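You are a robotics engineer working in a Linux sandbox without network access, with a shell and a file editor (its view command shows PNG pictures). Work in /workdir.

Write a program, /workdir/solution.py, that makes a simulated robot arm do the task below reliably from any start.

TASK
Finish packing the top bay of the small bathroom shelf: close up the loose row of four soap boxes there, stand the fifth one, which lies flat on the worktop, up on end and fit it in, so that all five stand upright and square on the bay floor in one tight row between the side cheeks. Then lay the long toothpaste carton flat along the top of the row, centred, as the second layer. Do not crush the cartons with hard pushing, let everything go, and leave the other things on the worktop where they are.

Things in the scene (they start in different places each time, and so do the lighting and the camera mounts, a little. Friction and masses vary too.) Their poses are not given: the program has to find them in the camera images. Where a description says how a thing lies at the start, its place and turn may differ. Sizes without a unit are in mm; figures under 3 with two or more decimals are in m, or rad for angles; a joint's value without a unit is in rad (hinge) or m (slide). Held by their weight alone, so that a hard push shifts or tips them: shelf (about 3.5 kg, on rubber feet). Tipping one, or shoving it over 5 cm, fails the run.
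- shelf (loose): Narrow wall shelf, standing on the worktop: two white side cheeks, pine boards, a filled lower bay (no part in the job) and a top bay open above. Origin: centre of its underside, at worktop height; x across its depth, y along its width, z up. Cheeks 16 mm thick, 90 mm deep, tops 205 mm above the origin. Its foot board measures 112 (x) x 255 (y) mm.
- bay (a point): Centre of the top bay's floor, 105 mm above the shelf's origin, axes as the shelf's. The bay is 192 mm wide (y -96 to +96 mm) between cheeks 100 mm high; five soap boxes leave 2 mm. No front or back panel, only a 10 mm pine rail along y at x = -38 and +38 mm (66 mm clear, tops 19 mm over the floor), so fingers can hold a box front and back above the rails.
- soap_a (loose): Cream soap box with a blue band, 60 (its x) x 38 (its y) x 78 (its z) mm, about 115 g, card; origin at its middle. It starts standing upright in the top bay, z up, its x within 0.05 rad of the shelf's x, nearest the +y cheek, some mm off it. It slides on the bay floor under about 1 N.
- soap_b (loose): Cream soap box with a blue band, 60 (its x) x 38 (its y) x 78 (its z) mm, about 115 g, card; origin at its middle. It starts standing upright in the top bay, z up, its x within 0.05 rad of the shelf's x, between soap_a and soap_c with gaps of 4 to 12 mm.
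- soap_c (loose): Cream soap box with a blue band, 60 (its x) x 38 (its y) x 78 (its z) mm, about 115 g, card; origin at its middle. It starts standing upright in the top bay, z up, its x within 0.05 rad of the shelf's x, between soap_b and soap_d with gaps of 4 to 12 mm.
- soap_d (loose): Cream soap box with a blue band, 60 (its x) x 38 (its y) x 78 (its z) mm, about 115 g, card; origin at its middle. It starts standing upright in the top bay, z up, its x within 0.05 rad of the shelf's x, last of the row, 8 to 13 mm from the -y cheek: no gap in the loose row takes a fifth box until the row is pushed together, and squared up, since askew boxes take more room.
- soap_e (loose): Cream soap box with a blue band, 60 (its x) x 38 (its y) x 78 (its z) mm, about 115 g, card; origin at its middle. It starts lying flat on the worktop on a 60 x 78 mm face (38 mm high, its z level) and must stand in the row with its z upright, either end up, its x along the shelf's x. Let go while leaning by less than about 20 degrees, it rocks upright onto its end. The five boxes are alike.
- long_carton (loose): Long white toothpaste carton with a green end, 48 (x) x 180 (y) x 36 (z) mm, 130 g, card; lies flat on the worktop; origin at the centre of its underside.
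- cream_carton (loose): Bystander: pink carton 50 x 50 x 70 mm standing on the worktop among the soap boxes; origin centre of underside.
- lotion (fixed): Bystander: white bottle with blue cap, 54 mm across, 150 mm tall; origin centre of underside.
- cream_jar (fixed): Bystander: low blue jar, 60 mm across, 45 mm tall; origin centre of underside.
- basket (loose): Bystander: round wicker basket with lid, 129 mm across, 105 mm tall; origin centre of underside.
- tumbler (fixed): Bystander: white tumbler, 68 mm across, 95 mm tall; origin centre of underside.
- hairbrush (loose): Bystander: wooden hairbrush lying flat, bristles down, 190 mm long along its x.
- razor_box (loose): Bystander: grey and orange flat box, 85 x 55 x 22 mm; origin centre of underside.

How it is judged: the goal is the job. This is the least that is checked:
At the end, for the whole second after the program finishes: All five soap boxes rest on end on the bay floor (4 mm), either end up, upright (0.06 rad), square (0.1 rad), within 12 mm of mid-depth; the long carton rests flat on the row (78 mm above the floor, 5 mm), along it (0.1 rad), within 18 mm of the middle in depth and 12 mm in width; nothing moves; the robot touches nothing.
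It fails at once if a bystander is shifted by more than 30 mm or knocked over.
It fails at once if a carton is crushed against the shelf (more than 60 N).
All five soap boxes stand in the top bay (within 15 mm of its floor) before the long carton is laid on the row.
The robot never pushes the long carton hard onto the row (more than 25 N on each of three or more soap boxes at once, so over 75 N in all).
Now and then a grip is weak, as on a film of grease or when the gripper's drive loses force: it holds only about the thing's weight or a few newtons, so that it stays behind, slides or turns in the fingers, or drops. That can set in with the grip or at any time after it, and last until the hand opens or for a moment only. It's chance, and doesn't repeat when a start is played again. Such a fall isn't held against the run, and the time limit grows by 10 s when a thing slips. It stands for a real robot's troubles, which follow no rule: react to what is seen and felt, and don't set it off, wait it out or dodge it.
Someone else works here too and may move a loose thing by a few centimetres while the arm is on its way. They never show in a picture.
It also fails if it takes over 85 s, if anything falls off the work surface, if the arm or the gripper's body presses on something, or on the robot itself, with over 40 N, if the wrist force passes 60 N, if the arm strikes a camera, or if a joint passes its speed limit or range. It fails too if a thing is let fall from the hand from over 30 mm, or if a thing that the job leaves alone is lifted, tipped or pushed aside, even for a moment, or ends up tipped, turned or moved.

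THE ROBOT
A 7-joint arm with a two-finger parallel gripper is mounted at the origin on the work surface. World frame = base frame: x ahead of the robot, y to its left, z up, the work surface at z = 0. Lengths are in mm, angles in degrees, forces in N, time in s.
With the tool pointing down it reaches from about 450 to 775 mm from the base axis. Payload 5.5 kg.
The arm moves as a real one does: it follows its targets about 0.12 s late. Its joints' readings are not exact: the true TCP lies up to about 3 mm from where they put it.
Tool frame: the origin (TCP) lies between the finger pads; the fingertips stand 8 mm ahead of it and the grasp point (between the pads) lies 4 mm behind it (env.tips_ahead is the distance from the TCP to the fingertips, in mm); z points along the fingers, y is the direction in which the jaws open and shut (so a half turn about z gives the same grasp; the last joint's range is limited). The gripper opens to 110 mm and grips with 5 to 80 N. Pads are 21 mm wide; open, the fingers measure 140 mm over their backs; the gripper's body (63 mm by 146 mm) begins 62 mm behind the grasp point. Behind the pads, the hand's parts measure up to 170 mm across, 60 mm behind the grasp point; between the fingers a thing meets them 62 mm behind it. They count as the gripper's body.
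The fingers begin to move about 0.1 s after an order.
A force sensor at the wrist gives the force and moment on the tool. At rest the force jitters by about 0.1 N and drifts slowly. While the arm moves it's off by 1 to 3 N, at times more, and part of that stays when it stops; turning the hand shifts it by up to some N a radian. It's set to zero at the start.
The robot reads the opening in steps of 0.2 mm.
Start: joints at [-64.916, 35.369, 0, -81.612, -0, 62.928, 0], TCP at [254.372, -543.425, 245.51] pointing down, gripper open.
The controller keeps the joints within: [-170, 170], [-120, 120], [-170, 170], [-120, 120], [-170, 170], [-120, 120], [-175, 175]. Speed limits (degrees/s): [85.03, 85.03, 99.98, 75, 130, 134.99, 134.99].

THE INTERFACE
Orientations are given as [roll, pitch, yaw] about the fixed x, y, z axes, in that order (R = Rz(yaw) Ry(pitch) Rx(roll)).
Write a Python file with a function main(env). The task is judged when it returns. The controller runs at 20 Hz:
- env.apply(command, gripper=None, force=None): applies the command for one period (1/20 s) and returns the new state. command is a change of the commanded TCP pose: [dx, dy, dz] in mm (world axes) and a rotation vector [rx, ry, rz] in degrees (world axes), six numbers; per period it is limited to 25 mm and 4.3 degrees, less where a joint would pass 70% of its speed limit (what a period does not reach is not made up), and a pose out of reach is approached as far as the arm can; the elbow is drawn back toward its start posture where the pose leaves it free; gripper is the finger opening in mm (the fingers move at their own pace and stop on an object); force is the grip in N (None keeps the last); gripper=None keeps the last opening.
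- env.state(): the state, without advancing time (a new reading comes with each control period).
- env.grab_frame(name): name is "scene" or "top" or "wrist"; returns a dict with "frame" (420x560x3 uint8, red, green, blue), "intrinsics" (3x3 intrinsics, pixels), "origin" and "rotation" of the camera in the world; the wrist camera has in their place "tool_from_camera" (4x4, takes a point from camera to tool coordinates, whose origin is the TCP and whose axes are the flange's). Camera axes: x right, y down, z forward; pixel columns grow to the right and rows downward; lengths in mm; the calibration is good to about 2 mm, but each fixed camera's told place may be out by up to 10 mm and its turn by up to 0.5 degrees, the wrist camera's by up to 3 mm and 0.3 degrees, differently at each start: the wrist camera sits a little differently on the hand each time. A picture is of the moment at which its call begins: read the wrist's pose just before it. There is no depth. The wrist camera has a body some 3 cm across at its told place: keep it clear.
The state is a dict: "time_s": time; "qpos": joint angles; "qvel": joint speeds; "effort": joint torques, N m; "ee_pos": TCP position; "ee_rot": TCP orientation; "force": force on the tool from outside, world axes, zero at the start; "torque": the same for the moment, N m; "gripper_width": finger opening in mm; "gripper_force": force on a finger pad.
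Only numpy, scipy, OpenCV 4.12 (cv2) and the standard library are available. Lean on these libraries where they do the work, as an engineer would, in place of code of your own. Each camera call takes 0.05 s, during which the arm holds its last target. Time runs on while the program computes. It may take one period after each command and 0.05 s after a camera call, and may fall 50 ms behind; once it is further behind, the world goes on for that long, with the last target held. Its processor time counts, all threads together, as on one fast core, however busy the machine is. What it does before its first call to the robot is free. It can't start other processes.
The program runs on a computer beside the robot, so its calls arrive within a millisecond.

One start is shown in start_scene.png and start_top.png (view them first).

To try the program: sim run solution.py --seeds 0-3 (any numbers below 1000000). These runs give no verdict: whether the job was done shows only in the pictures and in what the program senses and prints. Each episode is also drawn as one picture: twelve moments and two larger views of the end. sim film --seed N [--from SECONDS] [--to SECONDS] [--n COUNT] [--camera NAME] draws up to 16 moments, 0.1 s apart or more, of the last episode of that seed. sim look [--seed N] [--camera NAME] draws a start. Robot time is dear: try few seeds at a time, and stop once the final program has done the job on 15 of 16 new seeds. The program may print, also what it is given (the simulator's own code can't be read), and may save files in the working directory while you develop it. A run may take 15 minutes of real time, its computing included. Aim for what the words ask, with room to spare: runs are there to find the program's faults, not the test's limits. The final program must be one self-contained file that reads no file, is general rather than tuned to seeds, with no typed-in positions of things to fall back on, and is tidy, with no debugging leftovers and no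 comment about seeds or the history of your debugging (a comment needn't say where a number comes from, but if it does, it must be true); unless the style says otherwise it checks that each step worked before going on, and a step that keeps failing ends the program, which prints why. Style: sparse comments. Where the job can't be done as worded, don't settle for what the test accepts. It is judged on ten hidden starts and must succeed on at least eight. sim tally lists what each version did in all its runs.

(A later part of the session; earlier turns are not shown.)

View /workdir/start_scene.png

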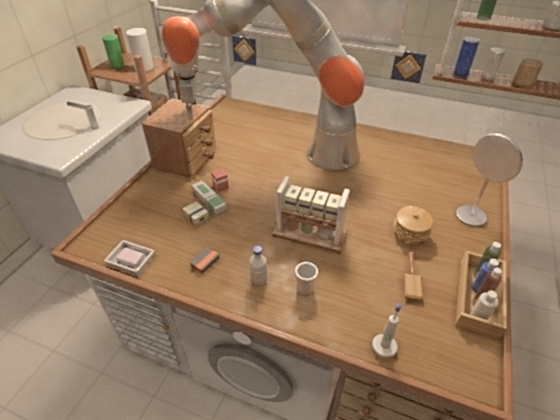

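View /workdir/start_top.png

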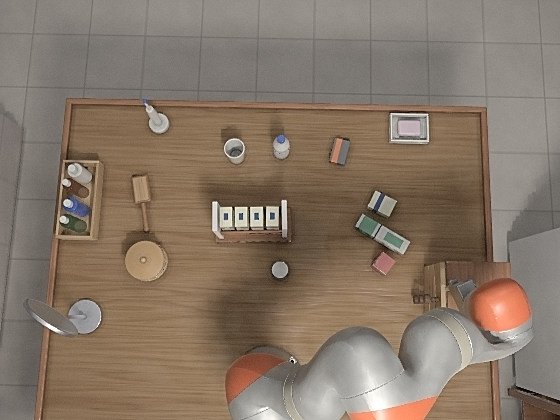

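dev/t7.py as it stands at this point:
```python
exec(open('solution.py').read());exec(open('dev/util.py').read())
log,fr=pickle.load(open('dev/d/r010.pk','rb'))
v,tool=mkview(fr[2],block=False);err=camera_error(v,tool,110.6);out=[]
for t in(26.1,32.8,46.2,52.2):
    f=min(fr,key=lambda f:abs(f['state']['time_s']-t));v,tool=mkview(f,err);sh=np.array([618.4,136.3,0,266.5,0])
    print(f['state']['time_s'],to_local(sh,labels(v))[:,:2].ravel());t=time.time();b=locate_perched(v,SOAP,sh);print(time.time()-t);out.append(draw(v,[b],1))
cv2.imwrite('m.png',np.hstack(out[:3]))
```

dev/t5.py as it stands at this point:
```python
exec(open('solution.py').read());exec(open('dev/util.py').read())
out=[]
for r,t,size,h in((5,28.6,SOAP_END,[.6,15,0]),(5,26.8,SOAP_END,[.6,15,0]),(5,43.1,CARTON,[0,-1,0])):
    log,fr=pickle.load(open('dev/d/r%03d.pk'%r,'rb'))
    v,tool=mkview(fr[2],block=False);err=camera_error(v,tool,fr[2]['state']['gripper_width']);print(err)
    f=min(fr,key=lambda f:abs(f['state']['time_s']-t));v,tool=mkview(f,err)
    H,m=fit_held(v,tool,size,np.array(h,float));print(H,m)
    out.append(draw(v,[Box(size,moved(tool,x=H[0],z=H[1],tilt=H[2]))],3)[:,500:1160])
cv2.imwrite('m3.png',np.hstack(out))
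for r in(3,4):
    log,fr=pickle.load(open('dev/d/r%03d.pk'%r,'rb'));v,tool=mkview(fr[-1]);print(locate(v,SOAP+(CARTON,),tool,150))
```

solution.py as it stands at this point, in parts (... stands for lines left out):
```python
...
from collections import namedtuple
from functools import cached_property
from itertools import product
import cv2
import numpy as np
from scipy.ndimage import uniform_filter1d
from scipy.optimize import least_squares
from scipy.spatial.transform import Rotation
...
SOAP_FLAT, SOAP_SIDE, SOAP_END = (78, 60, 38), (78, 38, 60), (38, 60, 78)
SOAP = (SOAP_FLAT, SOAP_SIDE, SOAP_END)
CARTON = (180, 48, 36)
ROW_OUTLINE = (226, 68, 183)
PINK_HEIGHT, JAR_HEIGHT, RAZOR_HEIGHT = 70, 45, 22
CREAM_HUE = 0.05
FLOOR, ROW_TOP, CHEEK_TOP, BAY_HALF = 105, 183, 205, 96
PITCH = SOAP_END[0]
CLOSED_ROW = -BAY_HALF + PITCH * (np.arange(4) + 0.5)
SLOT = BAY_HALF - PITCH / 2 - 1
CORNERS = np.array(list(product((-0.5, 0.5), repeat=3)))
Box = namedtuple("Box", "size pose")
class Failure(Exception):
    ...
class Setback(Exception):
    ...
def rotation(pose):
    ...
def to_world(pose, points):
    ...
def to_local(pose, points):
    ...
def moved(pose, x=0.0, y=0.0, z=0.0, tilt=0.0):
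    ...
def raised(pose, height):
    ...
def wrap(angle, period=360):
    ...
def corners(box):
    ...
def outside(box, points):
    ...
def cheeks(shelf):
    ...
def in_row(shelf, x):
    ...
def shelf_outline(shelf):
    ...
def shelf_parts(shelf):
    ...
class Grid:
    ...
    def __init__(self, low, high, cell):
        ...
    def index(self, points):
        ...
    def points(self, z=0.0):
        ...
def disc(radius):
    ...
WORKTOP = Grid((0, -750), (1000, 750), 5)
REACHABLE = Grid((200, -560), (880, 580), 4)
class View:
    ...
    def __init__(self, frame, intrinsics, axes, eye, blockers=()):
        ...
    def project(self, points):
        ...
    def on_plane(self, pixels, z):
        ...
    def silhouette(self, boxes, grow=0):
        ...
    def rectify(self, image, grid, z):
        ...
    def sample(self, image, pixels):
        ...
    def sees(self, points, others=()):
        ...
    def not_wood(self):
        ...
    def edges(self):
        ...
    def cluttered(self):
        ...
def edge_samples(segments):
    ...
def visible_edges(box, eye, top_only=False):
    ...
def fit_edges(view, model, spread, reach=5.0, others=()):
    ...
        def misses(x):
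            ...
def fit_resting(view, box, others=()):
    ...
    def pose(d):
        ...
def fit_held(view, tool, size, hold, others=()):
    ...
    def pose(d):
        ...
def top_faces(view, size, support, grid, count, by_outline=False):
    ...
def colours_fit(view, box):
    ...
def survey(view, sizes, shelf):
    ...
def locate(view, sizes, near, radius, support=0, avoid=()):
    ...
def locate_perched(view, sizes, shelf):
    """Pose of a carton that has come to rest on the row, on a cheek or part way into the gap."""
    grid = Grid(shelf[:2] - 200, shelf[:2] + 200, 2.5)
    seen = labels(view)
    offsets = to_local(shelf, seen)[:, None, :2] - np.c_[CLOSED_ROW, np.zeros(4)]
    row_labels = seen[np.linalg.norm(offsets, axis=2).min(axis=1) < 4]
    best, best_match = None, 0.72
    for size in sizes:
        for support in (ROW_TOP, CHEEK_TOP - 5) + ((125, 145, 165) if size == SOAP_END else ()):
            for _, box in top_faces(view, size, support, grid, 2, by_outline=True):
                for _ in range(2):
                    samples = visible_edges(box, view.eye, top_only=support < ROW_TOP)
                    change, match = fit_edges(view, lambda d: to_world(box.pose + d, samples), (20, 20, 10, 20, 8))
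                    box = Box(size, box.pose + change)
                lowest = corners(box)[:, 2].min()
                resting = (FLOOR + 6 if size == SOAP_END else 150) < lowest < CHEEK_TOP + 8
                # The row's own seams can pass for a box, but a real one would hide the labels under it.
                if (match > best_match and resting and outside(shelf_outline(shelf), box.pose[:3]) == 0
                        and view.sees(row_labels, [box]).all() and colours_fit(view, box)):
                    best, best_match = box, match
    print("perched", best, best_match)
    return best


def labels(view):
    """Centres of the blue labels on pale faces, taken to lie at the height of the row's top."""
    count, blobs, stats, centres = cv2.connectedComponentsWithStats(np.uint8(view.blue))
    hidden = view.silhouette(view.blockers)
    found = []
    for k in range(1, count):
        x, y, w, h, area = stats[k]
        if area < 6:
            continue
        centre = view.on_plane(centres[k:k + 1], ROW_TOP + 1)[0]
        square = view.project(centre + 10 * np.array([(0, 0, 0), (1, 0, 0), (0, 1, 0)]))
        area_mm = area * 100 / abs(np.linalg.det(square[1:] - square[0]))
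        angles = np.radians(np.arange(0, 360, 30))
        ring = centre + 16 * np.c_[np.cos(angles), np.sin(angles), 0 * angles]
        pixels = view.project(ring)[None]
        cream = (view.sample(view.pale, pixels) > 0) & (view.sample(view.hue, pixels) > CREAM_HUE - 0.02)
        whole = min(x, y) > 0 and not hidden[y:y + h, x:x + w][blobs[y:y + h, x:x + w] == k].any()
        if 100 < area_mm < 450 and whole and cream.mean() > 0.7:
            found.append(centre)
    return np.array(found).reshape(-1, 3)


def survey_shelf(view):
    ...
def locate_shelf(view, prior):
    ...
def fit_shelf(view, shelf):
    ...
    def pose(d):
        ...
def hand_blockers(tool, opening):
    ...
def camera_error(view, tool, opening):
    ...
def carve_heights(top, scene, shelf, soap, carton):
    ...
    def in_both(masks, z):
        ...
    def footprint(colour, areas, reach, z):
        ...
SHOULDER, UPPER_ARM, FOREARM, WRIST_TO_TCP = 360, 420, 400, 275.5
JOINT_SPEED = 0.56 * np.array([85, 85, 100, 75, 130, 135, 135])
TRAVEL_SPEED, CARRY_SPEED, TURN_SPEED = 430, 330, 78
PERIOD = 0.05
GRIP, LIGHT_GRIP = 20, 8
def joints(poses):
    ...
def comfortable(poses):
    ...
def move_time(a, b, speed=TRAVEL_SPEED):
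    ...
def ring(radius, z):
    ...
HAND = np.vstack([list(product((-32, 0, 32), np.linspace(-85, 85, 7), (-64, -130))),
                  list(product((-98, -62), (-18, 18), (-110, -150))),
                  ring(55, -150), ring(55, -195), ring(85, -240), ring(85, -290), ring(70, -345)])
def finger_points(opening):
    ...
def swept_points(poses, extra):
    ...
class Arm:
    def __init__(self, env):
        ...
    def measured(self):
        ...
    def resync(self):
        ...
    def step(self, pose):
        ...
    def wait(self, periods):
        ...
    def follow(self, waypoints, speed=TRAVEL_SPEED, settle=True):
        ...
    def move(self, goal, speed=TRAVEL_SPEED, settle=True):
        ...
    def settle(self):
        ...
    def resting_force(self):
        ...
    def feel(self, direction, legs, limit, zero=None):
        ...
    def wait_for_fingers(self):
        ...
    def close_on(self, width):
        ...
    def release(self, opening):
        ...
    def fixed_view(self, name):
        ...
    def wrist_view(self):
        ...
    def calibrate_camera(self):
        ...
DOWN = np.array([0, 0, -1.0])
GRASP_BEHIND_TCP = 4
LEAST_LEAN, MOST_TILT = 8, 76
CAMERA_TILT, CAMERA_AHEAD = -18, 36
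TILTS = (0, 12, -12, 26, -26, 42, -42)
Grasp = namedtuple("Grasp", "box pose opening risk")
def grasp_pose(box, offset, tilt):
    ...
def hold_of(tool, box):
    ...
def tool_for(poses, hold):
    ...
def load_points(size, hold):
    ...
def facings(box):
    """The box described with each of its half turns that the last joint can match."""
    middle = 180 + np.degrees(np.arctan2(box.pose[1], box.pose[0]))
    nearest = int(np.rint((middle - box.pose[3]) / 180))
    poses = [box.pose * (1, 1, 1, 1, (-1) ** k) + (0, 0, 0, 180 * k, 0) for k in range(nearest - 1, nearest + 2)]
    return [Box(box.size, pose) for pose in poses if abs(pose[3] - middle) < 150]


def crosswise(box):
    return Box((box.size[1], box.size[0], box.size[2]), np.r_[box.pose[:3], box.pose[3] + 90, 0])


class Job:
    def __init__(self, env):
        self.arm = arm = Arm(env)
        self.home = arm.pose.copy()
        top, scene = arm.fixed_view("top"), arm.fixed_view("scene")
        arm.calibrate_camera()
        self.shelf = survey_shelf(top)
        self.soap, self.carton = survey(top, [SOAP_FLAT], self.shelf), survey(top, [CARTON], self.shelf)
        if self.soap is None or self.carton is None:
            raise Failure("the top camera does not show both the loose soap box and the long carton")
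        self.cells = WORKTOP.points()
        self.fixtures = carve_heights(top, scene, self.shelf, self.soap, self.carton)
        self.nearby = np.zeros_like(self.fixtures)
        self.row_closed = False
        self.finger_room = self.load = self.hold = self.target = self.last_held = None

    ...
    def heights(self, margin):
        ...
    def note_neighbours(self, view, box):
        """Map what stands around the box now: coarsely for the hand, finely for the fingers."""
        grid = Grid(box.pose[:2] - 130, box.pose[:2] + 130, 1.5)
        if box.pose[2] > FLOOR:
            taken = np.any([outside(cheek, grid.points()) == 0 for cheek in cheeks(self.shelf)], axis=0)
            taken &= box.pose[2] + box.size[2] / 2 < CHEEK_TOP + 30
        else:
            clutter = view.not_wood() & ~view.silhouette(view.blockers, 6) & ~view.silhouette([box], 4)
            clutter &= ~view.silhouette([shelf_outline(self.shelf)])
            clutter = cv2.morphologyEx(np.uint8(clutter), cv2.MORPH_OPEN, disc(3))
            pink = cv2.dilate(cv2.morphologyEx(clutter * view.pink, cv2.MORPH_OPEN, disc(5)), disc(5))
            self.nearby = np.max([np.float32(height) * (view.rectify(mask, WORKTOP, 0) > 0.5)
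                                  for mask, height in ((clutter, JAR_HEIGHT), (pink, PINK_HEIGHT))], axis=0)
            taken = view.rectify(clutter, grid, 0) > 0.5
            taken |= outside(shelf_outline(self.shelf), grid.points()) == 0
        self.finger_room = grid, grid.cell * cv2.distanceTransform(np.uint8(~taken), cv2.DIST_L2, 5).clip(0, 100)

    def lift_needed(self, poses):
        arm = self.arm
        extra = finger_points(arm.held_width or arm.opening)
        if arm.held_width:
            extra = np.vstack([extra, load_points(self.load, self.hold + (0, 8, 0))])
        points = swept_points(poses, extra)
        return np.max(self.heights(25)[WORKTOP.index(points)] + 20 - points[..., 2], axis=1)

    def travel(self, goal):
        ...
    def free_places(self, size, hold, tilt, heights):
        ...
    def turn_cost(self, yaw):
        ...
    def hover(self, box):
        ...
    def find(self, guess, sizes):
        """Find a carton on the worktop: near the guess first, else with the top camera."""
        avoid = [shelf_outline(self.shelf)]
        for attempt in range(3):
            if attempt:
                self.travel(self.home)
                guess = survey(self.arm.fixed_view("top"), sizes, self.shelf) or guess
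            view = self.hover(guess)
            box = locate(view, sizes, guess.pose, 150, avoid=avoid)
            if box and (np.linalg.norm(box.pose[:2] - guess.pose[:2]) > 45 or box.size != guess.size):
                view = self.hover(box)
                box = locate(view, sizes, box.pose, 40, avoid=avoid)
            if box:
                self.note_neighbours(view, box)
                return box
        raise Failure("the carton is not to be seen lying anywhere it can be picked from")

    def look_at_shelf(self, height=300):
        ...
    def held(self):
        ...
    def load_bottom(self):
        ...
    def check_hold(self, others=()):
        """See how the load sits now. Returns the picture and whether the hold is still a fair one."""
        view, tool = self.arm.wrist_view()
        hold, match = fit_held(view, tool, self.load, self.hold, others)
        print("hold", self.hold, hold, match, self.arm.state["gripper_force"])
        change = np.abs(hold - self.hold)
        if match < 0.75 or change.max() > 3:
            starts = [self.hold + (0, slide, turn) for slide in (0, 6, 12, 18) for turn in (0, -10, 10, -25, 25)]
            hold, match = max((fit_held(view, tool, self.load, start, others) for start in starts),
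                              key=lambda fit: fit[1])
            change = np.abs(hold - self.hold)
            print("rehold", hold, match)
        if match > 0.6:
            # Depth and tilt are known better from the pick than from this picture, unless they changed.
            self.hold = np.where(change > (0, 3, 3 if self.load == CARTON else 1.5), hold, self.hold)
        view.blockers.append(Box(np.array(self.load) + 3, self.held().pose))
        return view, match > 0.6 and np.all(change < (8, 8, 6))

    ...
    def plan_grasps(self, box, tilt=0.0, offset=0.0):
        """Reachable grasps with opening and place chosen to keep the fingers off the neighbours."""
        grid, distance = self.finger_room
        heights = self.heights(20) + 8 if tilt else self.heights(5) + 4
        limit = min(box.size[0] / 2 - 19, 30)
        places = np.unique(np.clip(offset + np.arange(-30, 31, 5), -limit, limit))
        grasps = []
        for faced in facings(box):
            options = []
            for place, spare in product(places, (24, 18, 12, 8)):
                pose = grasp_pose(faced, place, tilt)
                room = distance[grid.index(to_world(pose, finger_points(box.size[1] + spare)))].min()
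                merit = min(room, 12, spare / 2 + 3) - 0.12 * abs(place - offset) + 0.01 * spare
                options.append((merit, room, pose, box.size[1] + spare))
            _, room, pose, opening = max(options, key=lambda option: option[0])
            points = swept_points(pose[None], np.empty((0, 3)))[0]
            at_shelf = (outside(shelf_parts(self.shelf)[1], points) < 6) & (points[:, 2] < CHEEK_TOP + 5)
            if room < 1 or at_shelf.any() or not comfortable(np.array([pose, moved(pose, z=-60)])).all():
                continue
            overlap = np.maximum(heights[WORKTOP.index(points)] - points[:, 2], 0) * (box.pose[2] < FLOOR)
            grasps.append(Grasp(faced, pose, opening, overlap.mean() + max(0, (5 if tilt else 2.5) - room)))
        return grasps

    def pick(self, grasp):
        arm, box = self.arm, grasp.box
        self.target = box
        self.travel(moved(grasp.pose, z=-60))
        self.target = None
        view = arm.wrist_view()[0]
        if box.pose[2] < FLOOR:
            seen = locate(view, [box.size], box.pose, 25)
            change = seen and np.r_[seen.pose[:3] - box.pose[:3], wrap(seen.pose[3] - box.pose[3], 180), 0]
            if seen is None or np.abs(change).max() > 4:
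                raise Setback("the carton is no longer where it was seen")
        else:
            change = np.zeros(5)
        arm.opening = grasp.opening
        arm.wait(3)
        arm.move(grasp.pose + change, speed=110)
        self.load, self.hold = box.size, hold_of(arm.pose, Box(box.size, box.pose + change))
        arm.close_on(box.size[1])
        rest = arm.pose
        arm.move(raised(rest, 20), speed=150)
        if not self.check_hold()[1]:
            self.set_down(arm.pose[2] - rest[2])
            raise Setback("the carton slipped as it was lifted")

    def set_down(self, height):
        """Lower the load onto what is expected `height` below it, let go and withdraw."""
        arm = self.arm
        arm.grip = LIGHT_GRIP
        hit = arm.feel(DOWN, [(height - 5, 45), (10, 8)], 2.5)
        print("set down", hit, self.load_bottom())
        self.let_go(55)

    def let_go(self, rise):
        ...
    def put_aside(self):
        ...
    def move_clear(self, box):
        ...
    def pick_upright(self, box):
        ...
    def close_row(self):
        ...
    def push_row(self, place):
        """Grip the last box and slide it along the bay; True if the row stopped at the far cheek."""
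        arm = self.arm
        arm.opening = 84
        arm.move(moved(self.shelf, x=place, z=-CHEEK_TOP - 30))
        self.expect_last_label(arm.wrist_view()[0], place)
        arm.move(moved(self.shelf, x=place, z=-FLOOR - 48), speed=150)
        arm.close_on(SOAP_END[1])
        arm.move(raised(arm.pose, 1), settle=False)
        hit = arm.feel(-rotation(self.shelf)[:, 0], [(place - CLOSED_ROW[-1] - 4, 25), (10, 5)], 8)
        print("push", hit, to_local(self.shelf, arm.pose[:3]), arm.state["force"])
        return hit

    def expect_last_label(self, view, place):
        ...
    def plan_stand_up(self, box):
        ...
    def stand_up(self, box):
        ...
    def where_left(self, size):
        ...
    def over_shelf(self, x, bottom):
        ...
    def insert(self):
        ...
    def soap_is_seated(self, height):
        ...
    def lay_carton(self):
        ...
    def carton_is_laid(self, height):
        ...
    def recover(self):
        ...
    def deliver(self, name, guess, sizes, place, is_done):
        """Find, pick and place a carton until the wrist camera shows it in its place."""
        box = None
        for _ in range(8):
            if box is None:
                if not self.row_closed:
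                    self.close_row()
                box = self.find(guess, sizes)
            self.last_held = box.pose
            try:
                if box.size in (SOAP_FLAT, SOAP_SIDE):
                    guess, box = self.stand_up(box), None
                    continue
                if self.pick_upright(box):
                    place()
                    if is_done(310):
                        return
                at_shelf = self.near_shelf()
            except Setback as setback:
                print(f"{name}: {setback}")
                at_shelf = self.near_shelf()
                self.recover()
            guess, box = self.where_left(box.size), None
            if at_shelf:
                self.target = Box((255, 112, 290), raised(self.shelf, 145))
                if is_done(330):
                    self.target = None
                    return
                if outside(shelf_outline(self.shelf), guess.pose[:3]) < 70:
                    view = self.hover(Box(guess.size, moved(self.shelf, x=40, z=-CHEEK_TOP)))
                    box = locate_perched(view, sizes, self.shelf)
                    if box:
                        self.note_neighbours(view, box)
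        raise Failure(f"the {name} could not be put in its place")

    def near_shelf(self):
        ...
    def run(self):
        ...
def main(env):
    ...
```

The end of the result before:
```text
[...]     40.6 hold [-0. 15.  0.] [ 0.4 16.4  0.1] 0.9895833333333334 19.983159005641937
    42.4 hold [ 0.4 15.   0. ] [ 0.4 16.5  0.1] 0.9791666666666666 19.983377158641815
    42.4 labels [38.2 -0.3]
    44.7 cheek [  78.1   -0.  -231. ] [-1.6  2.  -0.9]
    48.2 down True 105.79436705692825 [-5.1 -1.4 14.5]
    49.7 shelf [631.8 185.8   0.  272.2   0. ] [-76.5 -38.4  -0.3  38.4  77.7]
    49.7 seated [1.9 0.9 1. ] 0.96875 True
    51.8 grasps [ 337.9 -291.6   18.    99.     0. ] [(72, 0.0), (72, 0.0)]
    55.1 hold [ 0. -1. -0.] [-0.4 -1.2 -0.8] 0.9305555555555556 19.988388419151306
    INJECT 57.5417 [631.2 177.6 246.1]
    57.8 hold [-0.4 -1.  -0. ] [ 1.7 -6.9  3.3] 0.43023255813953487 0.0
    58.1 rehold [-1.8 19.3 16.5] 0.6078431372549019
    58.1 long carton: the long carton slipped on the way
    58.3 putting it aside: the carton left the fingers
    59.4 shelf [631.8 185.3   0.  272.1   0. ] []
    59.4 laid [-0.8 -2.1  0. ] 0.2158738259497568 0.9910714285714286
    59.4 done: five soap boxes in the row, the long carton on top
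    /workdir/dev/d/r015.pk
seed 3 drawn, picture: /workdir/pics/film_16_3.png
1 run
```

```bash
cd /workdir; cat > dev/t7.py <<'E'
exec(open('solution.py').read());exec(open('dev/util.py').read())
log,fr=pickle.load(open('dev/d/r014.pk','rb'))
v,tool=mkview(fr[2],block=False);err=camera_error(v,tool,110.6);out=[]
for t in(27.7,28.6,30.3,32.5,55.6,59):
    f=min(fr,key=lambda f:abs(f['state']['time_s']-t));v,tool=mkview(f,err);sh=np.array([534.2,228.7,0,257.9,0])
    b=locate_perched(v,SOAP,sh) if t in(28.6,59) else None;out.append(draw(v,[b],1))
cv2.imwrite('m.png',np.vstack([np.hstack(out[:3]),np.hstack(out[3:])]))
E
python3 dev/t7.py; python3 - <<'E'
import pickle,numpy as np
np.set_printoptions(precision=1,suppress=True)
log,fr=pickle.load(open('/workdir/dev/d/r014.pk','rb'))
for c,g,f,s in log:
    if 31.2<s['time_s']<32.6: print('%.2f'%s['time_s'],s['ee_pos'],s['ee_rot'],s['force'],'%.1f'%s['gripper_width'])
E
```

View /workdir/m.png

```text
perched Box(size=(38, 60, 78), pose=array([518.97, 145.93, 199.27,  77.68, -19.19])) 0.921875
perched None 0.72
31.22 [520.3 152.1 217.4] [ 180.   -19.2 -102.3] [-1.4  0.8 -1.4] 84.0
31.27 [520.1 151.4 215.3] [ 180.   -19.2 -102.3] [-1.   1.2 -1.4] 84.0
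31.32 [520.  151.  214.2] [ 180.   -19.2 -102.3] [-1.2  0.6 -0.7] 84.0
31.37 [520.  150.8 213.7] [ 180.   -19.2 -102.3] [-1.2  1.4 -0.3] 84.0
31.42 [520.  150.8 213.5] [ 180.   -19.2 -102.3] [-1.4  1.4 -0.3] 84.0
31.47 [520.  150.8 213.4] [ 180.   -19.2 -102.3] [-1.   1.6 -0.3] 84.0
31.52 [520.  150.7 213.4] [ 180.   -19.2 -102.3] [-1.   1.3 -0.3] 77.2
31.57 [520.  150.7 213.4] [-180.   -19.2 -102.3] [-1.3  1.6 -0.1] 72.6
31.62 [520.  150.7 213.4] [-180.   -19.2 -102.3] [-1.4  1.5 -0.2] 69.7
31.67 [520.  150.7 213.4] [-180.   -19.2 -102.3] [-1.1  1.3 -0.3] 67.3
31.72 [520.  150.7 213.4] [-180.   -19.2 -102.3] [-1.2  1.5 -0.4] 65.1
31.77 [520.  150.7 213.4] [-180.   -19.2 -102.3] [-1.2  1.5 -0.2] 63.2
31.82 [520.  150.7 213.4] [ 180.   -19.2 -102.3] [-1.8  1.4  0.3] 61.0
31.87 [520.  150.7 213.4] [ 180.   -19.2 -102.3] [-2.3  1.6  1.2] 59.8
31.92 [520.  150.7 213.4] [ 180.   -19.2 -102.3] [-2.3  1.4  0.9] 59.8
31.97 [520.  150.7 213.4] [ 180.   -19.2 -102.3] [-2.6  1.6  1. ] 59.8
32.02 [520.  150.7 213.4] [ 180.   -19.2 -102.3] [-2.6  1.4  1.2] 59.8
32.07 [520.  150.7 213.5] [ 180.   -19.2 -102.3] [-2.1  1.4 -0.8] 59.8
32.12 [519.9 150.7 214.4] [ 180.   -19.2 -102.3] [-1.6  1.3 -3.9] 59.8
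32.17 [519.9 150.7 217. ] [ 180.   -19.2 -102.3] [-1.5  2.  -3.7] 59.8
32.22 [519.9 150.7 221.4] [ 180.   -19.2 -102.3] [-1.3  1.6 -1.8] 59.8
32.27 [520.  150.7 226.2] [ 180.   -19.2 -102.3] [-0.8  1.3 -0.1] 59.8
32.32 [520.1 150.8 229.9] [-180.   -19.2 -102.3] [-1.2  1.9  0.3] 59.8
32.37 [520.1 150.8 232. ] [-180.   -19.2 -102.3] [-1.   1.6 -0.3] 59.8
32.42 [520.1 150.8 232.8] [-180.   -19.2 -102.3] [-1.3  1.4 -1. ] 59.8
32.47 [520.1 150.8 233.1] [-180.   -19.2 -102.3] [-1.7  1.3 -1.4] 59.8
```

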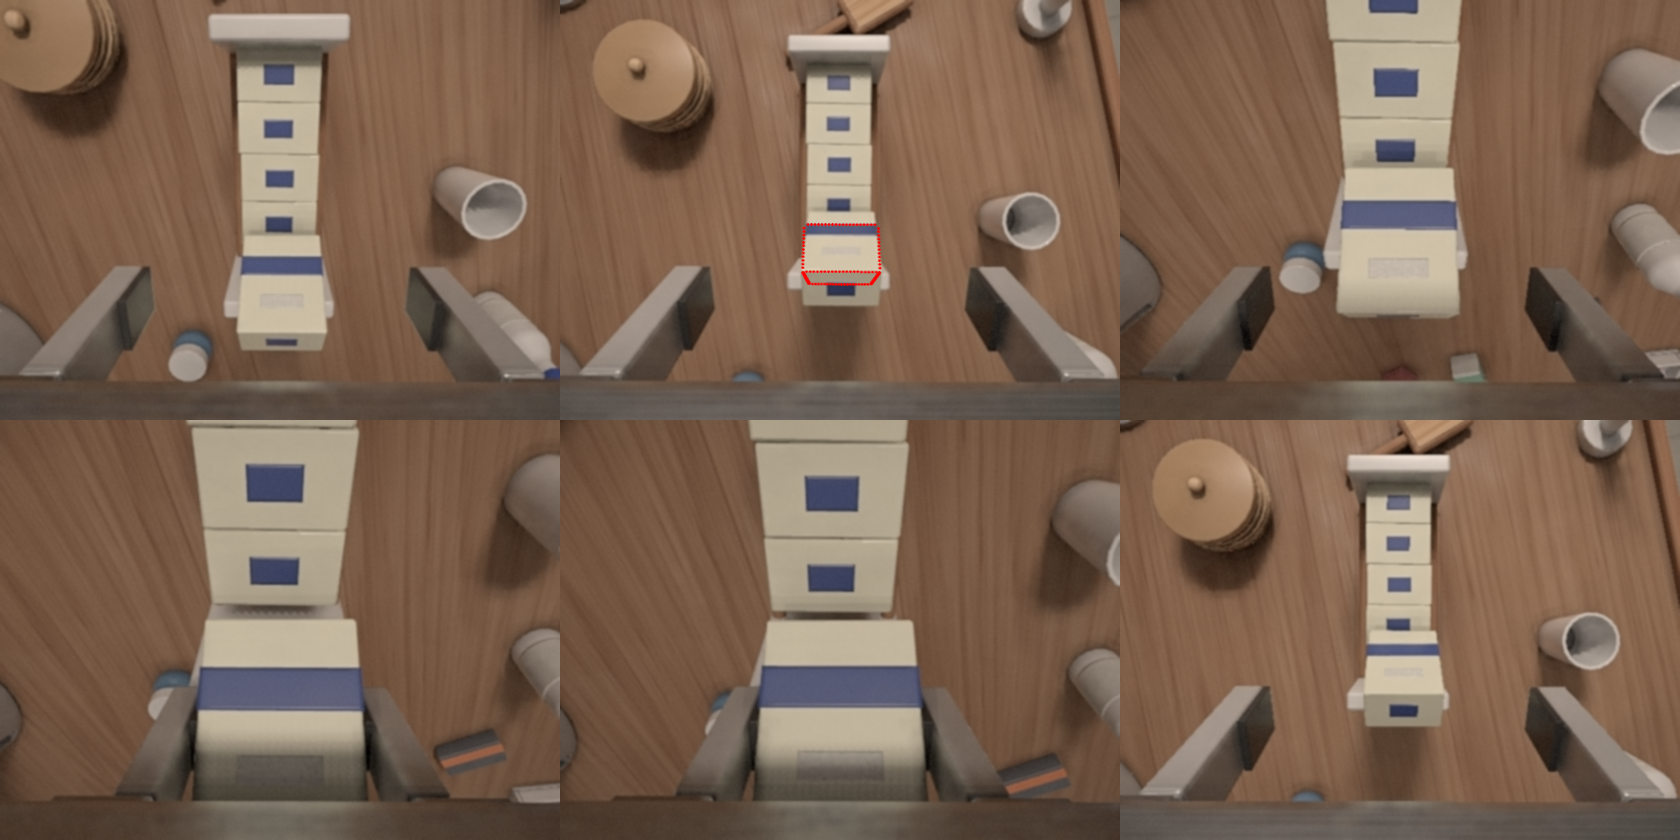

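```bash
cd /workdir; python3 - <<'E'
s=open('solution.py').read()
def rep(a,b):
    global s
    assert s.count(a)>=1,a
    s=s.replace(a,b)
def between(a,b,new):
    global s
    i=s.index(a);j=s.index(b,i);s=s[:i]+new+s[j:]
between("    best, best_match = None, 0.72","def labels",'''    guesses = [box for size in sizes
               for support in (ROW_TOP, CHEEK_TOP - 5) + ((125, 145, 165) if size == SOAP_END else ())
               for _, box in top_faces(view, size, support, grid, 2, by_outline=True)]
    if SOAP_FLAT in sizes:
        guesses += [Box(SOAP_FLAT, moved(shelf, x=x, z=-z, tilt=tilt))
                    for x in (70, 82, 94) for tilt, z in ((12, 218), (26, 214), (40, 208), (55, 200))]
    best, best_merit = None, 0
    for box in guesses:
        for reach in (7, 4):
            samples = visible_edges(box, view.eye, top_only=corners(box)[:, 2].min() < 150)
            change, match = fit_edges(view, lambda d: to_world(box.pose + d, samples), (20, 20, 10, 20, 8), reach)
            box = Box(box.size, box.pose + change)
        merit = match ** 3 * np.sqrt(samples.shape[1])
        resting = (FLOOR + 6 if box.size == SOAP_END else 145) < corners(box)[:, 2].min() < CHEEK_TOP + 8
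        # The row's own seams can pass for a box, but a real one would hide the labels under it.
        if (match > 0.72 and merit > best_merit and resting and outside(shelf_outline(shelf), box.pose[:3]) == 0
                and view.sees(row_labels, [box]).all() and colours_fit(view, box)):
            best, best_merit = box, merit
    print("perched", best, best_merit)
    return best


''')
rep('''            self.set_down(arm.pose[2] - rest[2])
''','''            if box.pose[2] < FLOOR:
                self.set_down(arm.pose[2] - rest[2])
''')
rep("for slide in (0, 6, 12, 18) for turn in (0, -10, 10, -25, 25)]","for slide in (0, 8, 16)\n                      for turn in (0, -10, 10, -25, 25, -45, 45)]")
open('solution.py','w').write(s)
E
cat > dev/t7.py <<'E'
exec(open('solution.py').read());exec(open('dev/util.py').read())
out=[]
for r,t,sh in((14,28.6,0),(14,36.3,0),(14,51.7,0),(14,59,0),(15,28.1,[631.7,185.5,0,272.1,0]),(10,26.1,[618.4,136.3,0,266.5,0])):
    log,fr=pickle.load(open('dev/d/r%03d.pk'%r,'rb'))
    v,tool=mkview(fr[2],block=False);err=camera_error(v,tool,110.6)
    f=min(fr,key=lambda f:abs(f['state']['time_s']-t));v,tool=mkview(f,err);sh=np.array(sh or [534.2,228.7,0,257.9,0])
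    t=time.time();b=locate_perched(v,SOAP,sh);print(time.time()-t);out.append(draw(v,[b],2)[150:750,280:840])
cv2.imwrite('m.png',np.vstack([np.hstack(out[:3]),np.hstack(out[3:])]))
E
python3 dev/t7.py
```

View /workdir/m.png

```text
perched Box(size=(78, 60, 38), pose=array([519.7 , 149.07, 211.63, 257.58,  56.09])) 11.406542804390146
1.1979725360870361
perched Box(size=(78, 60, 38), pose=array([520.22, 149.24, 212.12, 257.59,  55.62])) 11.154937059519117
1.1444058418273926
perched Box(size=(78, 60, 38), pose=array([521.17, 148.99, 212.05, 257.76,  54.95])) 10.66288002468225
1.0924365520477295
perched Box(size=(78, 60, 38), pose=array([521.74, 148.67, 211.54, 257.43,  53.83])) 10.66288002468225
1.0432076454162598
perched Box(size=(78, 60, 38), pose=array([639.62, 151.65, 204.12,  97.16,  -1.47])) 9.591663046625438
1.0150654315948486
perched None 0
0.9917852878570557
```

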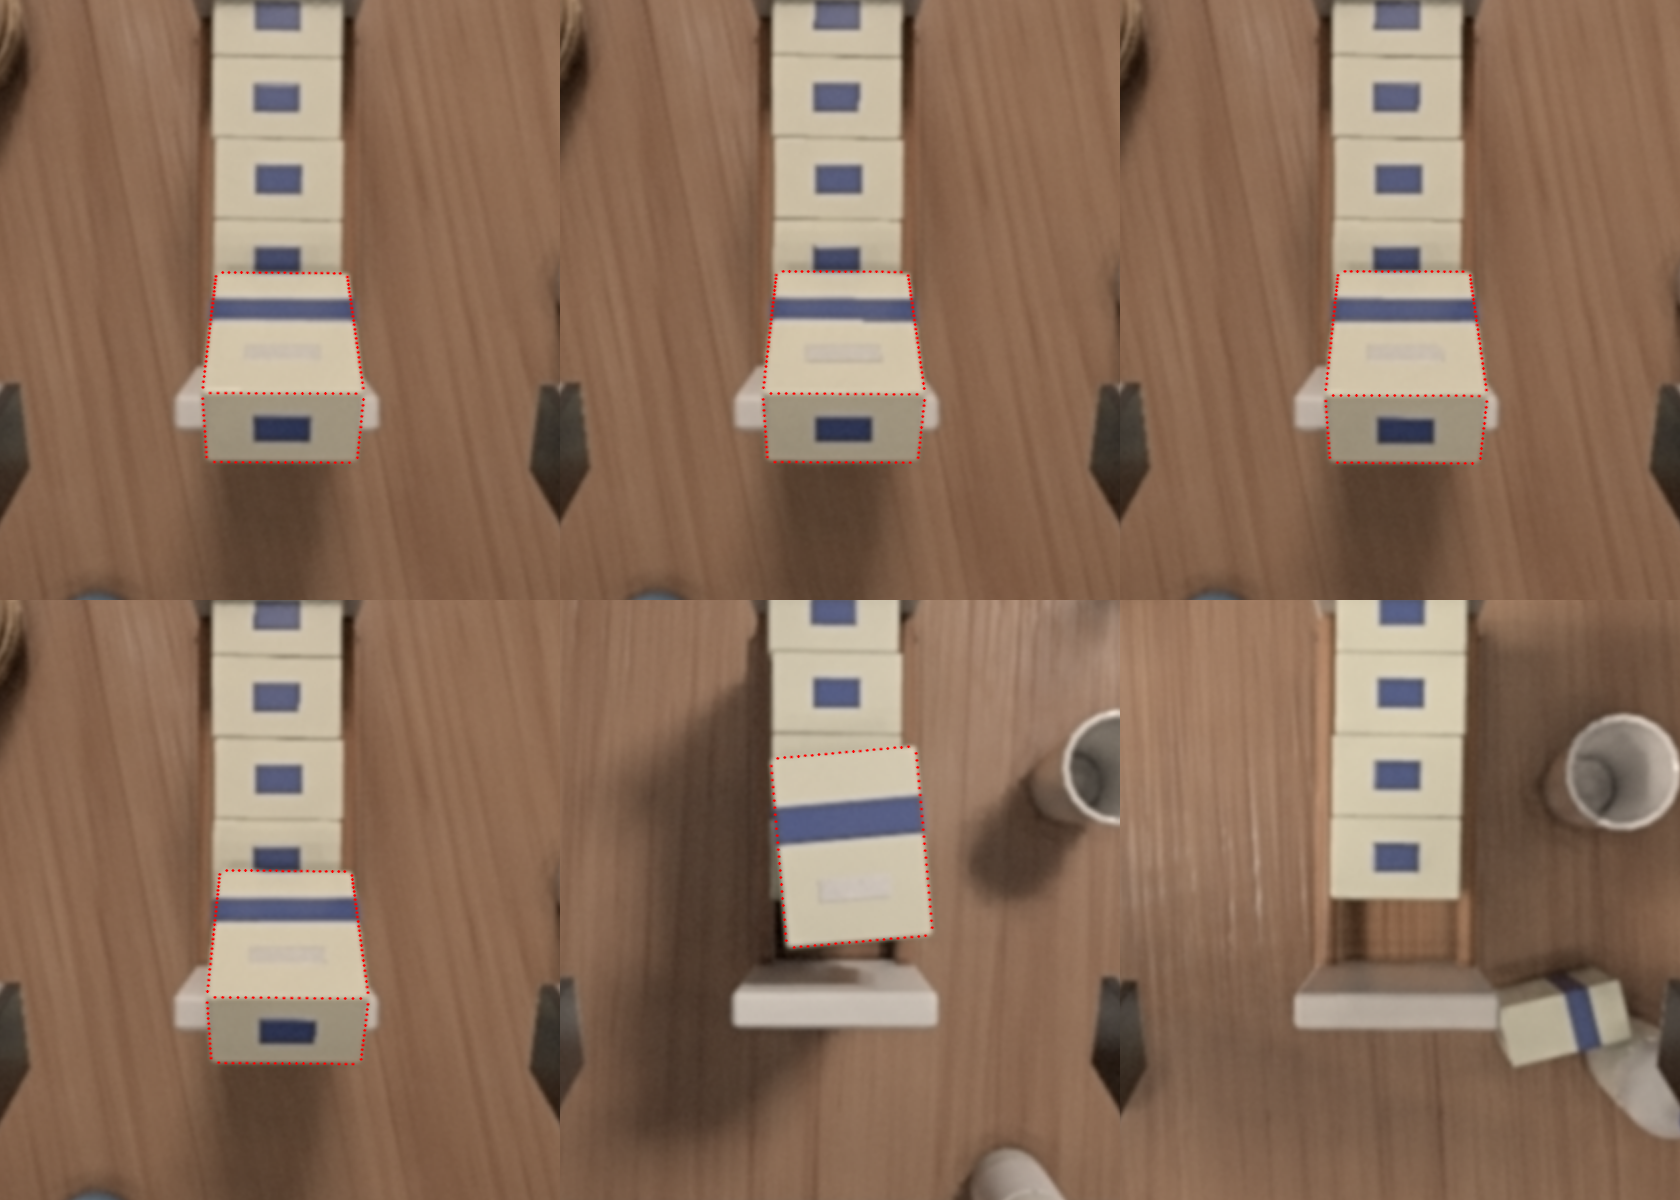

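```bash
cd /workdir; cp solution.py dev/verbose.py; python3 - <<'E'
import re
s=open('solution.py').read()
def rep(a,b):
    global s
    assert s.count(a)>=1,a
    s=s.replace(a,b)
def between(a,b,new):
    global s
    i=s.index(a);j=s.index(b,i);s=s[:i]+new+s[j:]
rep('''    print("perched", best, best_merit)
''','''    if best and best.size == SOAP_FLAT and abs(best.pose[4]) > 45:
        return Box(SOAP_END, moved(best.pose, tilt=-90 * np.sign(best.pose[4])))
''')
between("        grid = Grid(box.pose[:2] - 130","    def lift_needed",'''        clutter = view.not_wood() & ~view.silhouette(view.blockers, 6) & ~view.silhouette([box], 4)
        clutter &= ~view.silhouette([shelf_outline(self.shelf)])
        clutter = cv2.morphologyEx(np.uint8(clutter), cv2.MORPH_OPEN, disc(3))
        pink = cv2.dilate(cv2.morphologyEx(clutter * view.pink, cv2.MORPH_OPEN, disc(5)), disc(5))
        self.nearby = np.max([np.float32(height) * (view.rectify(mask, WORKTOP, 0) > 0.5)
                              for mask, height in ((clutter, JAR_HEIGHT), (pink, PINK_HEIGHT))], axis=0)
        grid = Grid(box.pose[:2] - 130, box.pose[:2] + 130, 1.5)
        free = (view.rectify(clutter, grid, 0) < 0.5) & (outside(shelf_outline(self.shelf), grid.points()) > 0)
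        self.free_floor = grid, grid.cell * cv2.distanceTransform(np.uint8(free), cv2.DIST_L2, 5).clip(0, 100)

    def finger_room(self, box, points):
        if on_worktop(box):
            grid, distance = self.free_floor
            return distance[grid.index(points)].min()
        low = points[points[:, 2] < CHEEK_TOP + 4]
        return min(outside(cheek, low).min(initial=100) for cheek in cheeks(self.shelf))

''')
rep("        grid, distance = self.finger_room\n","")
rep("room = distance[grid.index(to_world(pose, finger_points(box.size[1] + spare)))].min()","room = self.finger_room(box, to_world(pose, finger_points(box.size[1] + spare)))")
rep("self.finger_room = self.load","self.free_floor = self.load")
rep('''                    if box:
                        self.note_neighbours(view, box)
''','')
rep("* (box.pose[2] < FLOOR)","* on_worktop(box)");rep("if box.pose[2] < FLOOR:","if on_worktop(box):")
rep("def crosswise(box):","def on_worktop(box):\n    return box.pose[2] < FLOOR\n\n\ndef crosswise(box):")
s=re.sub(r'\n +print\("(shelf|hold|rehold|set down|grasps|push|labels|plan|cheek|down|seated|laid)",.*','',s)
rep('''        hit = arm.feel(-rotation(self.shelf)[:, 0], [(place - CLOSED_ROW[-1] - 4, 25), (10, 5)], 8)
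        return hit''','''        return arm.feel(-rotation(self.shelf)[:, 0], [(place - CLOSED_ROW[-1] - 4, 25), (10, 5)], 8)''')
rep("hit = arm.feel","arm.feel")
open('solution.py','w').write(s)
E
cat -n solution.py | sed -n 1,520p
```

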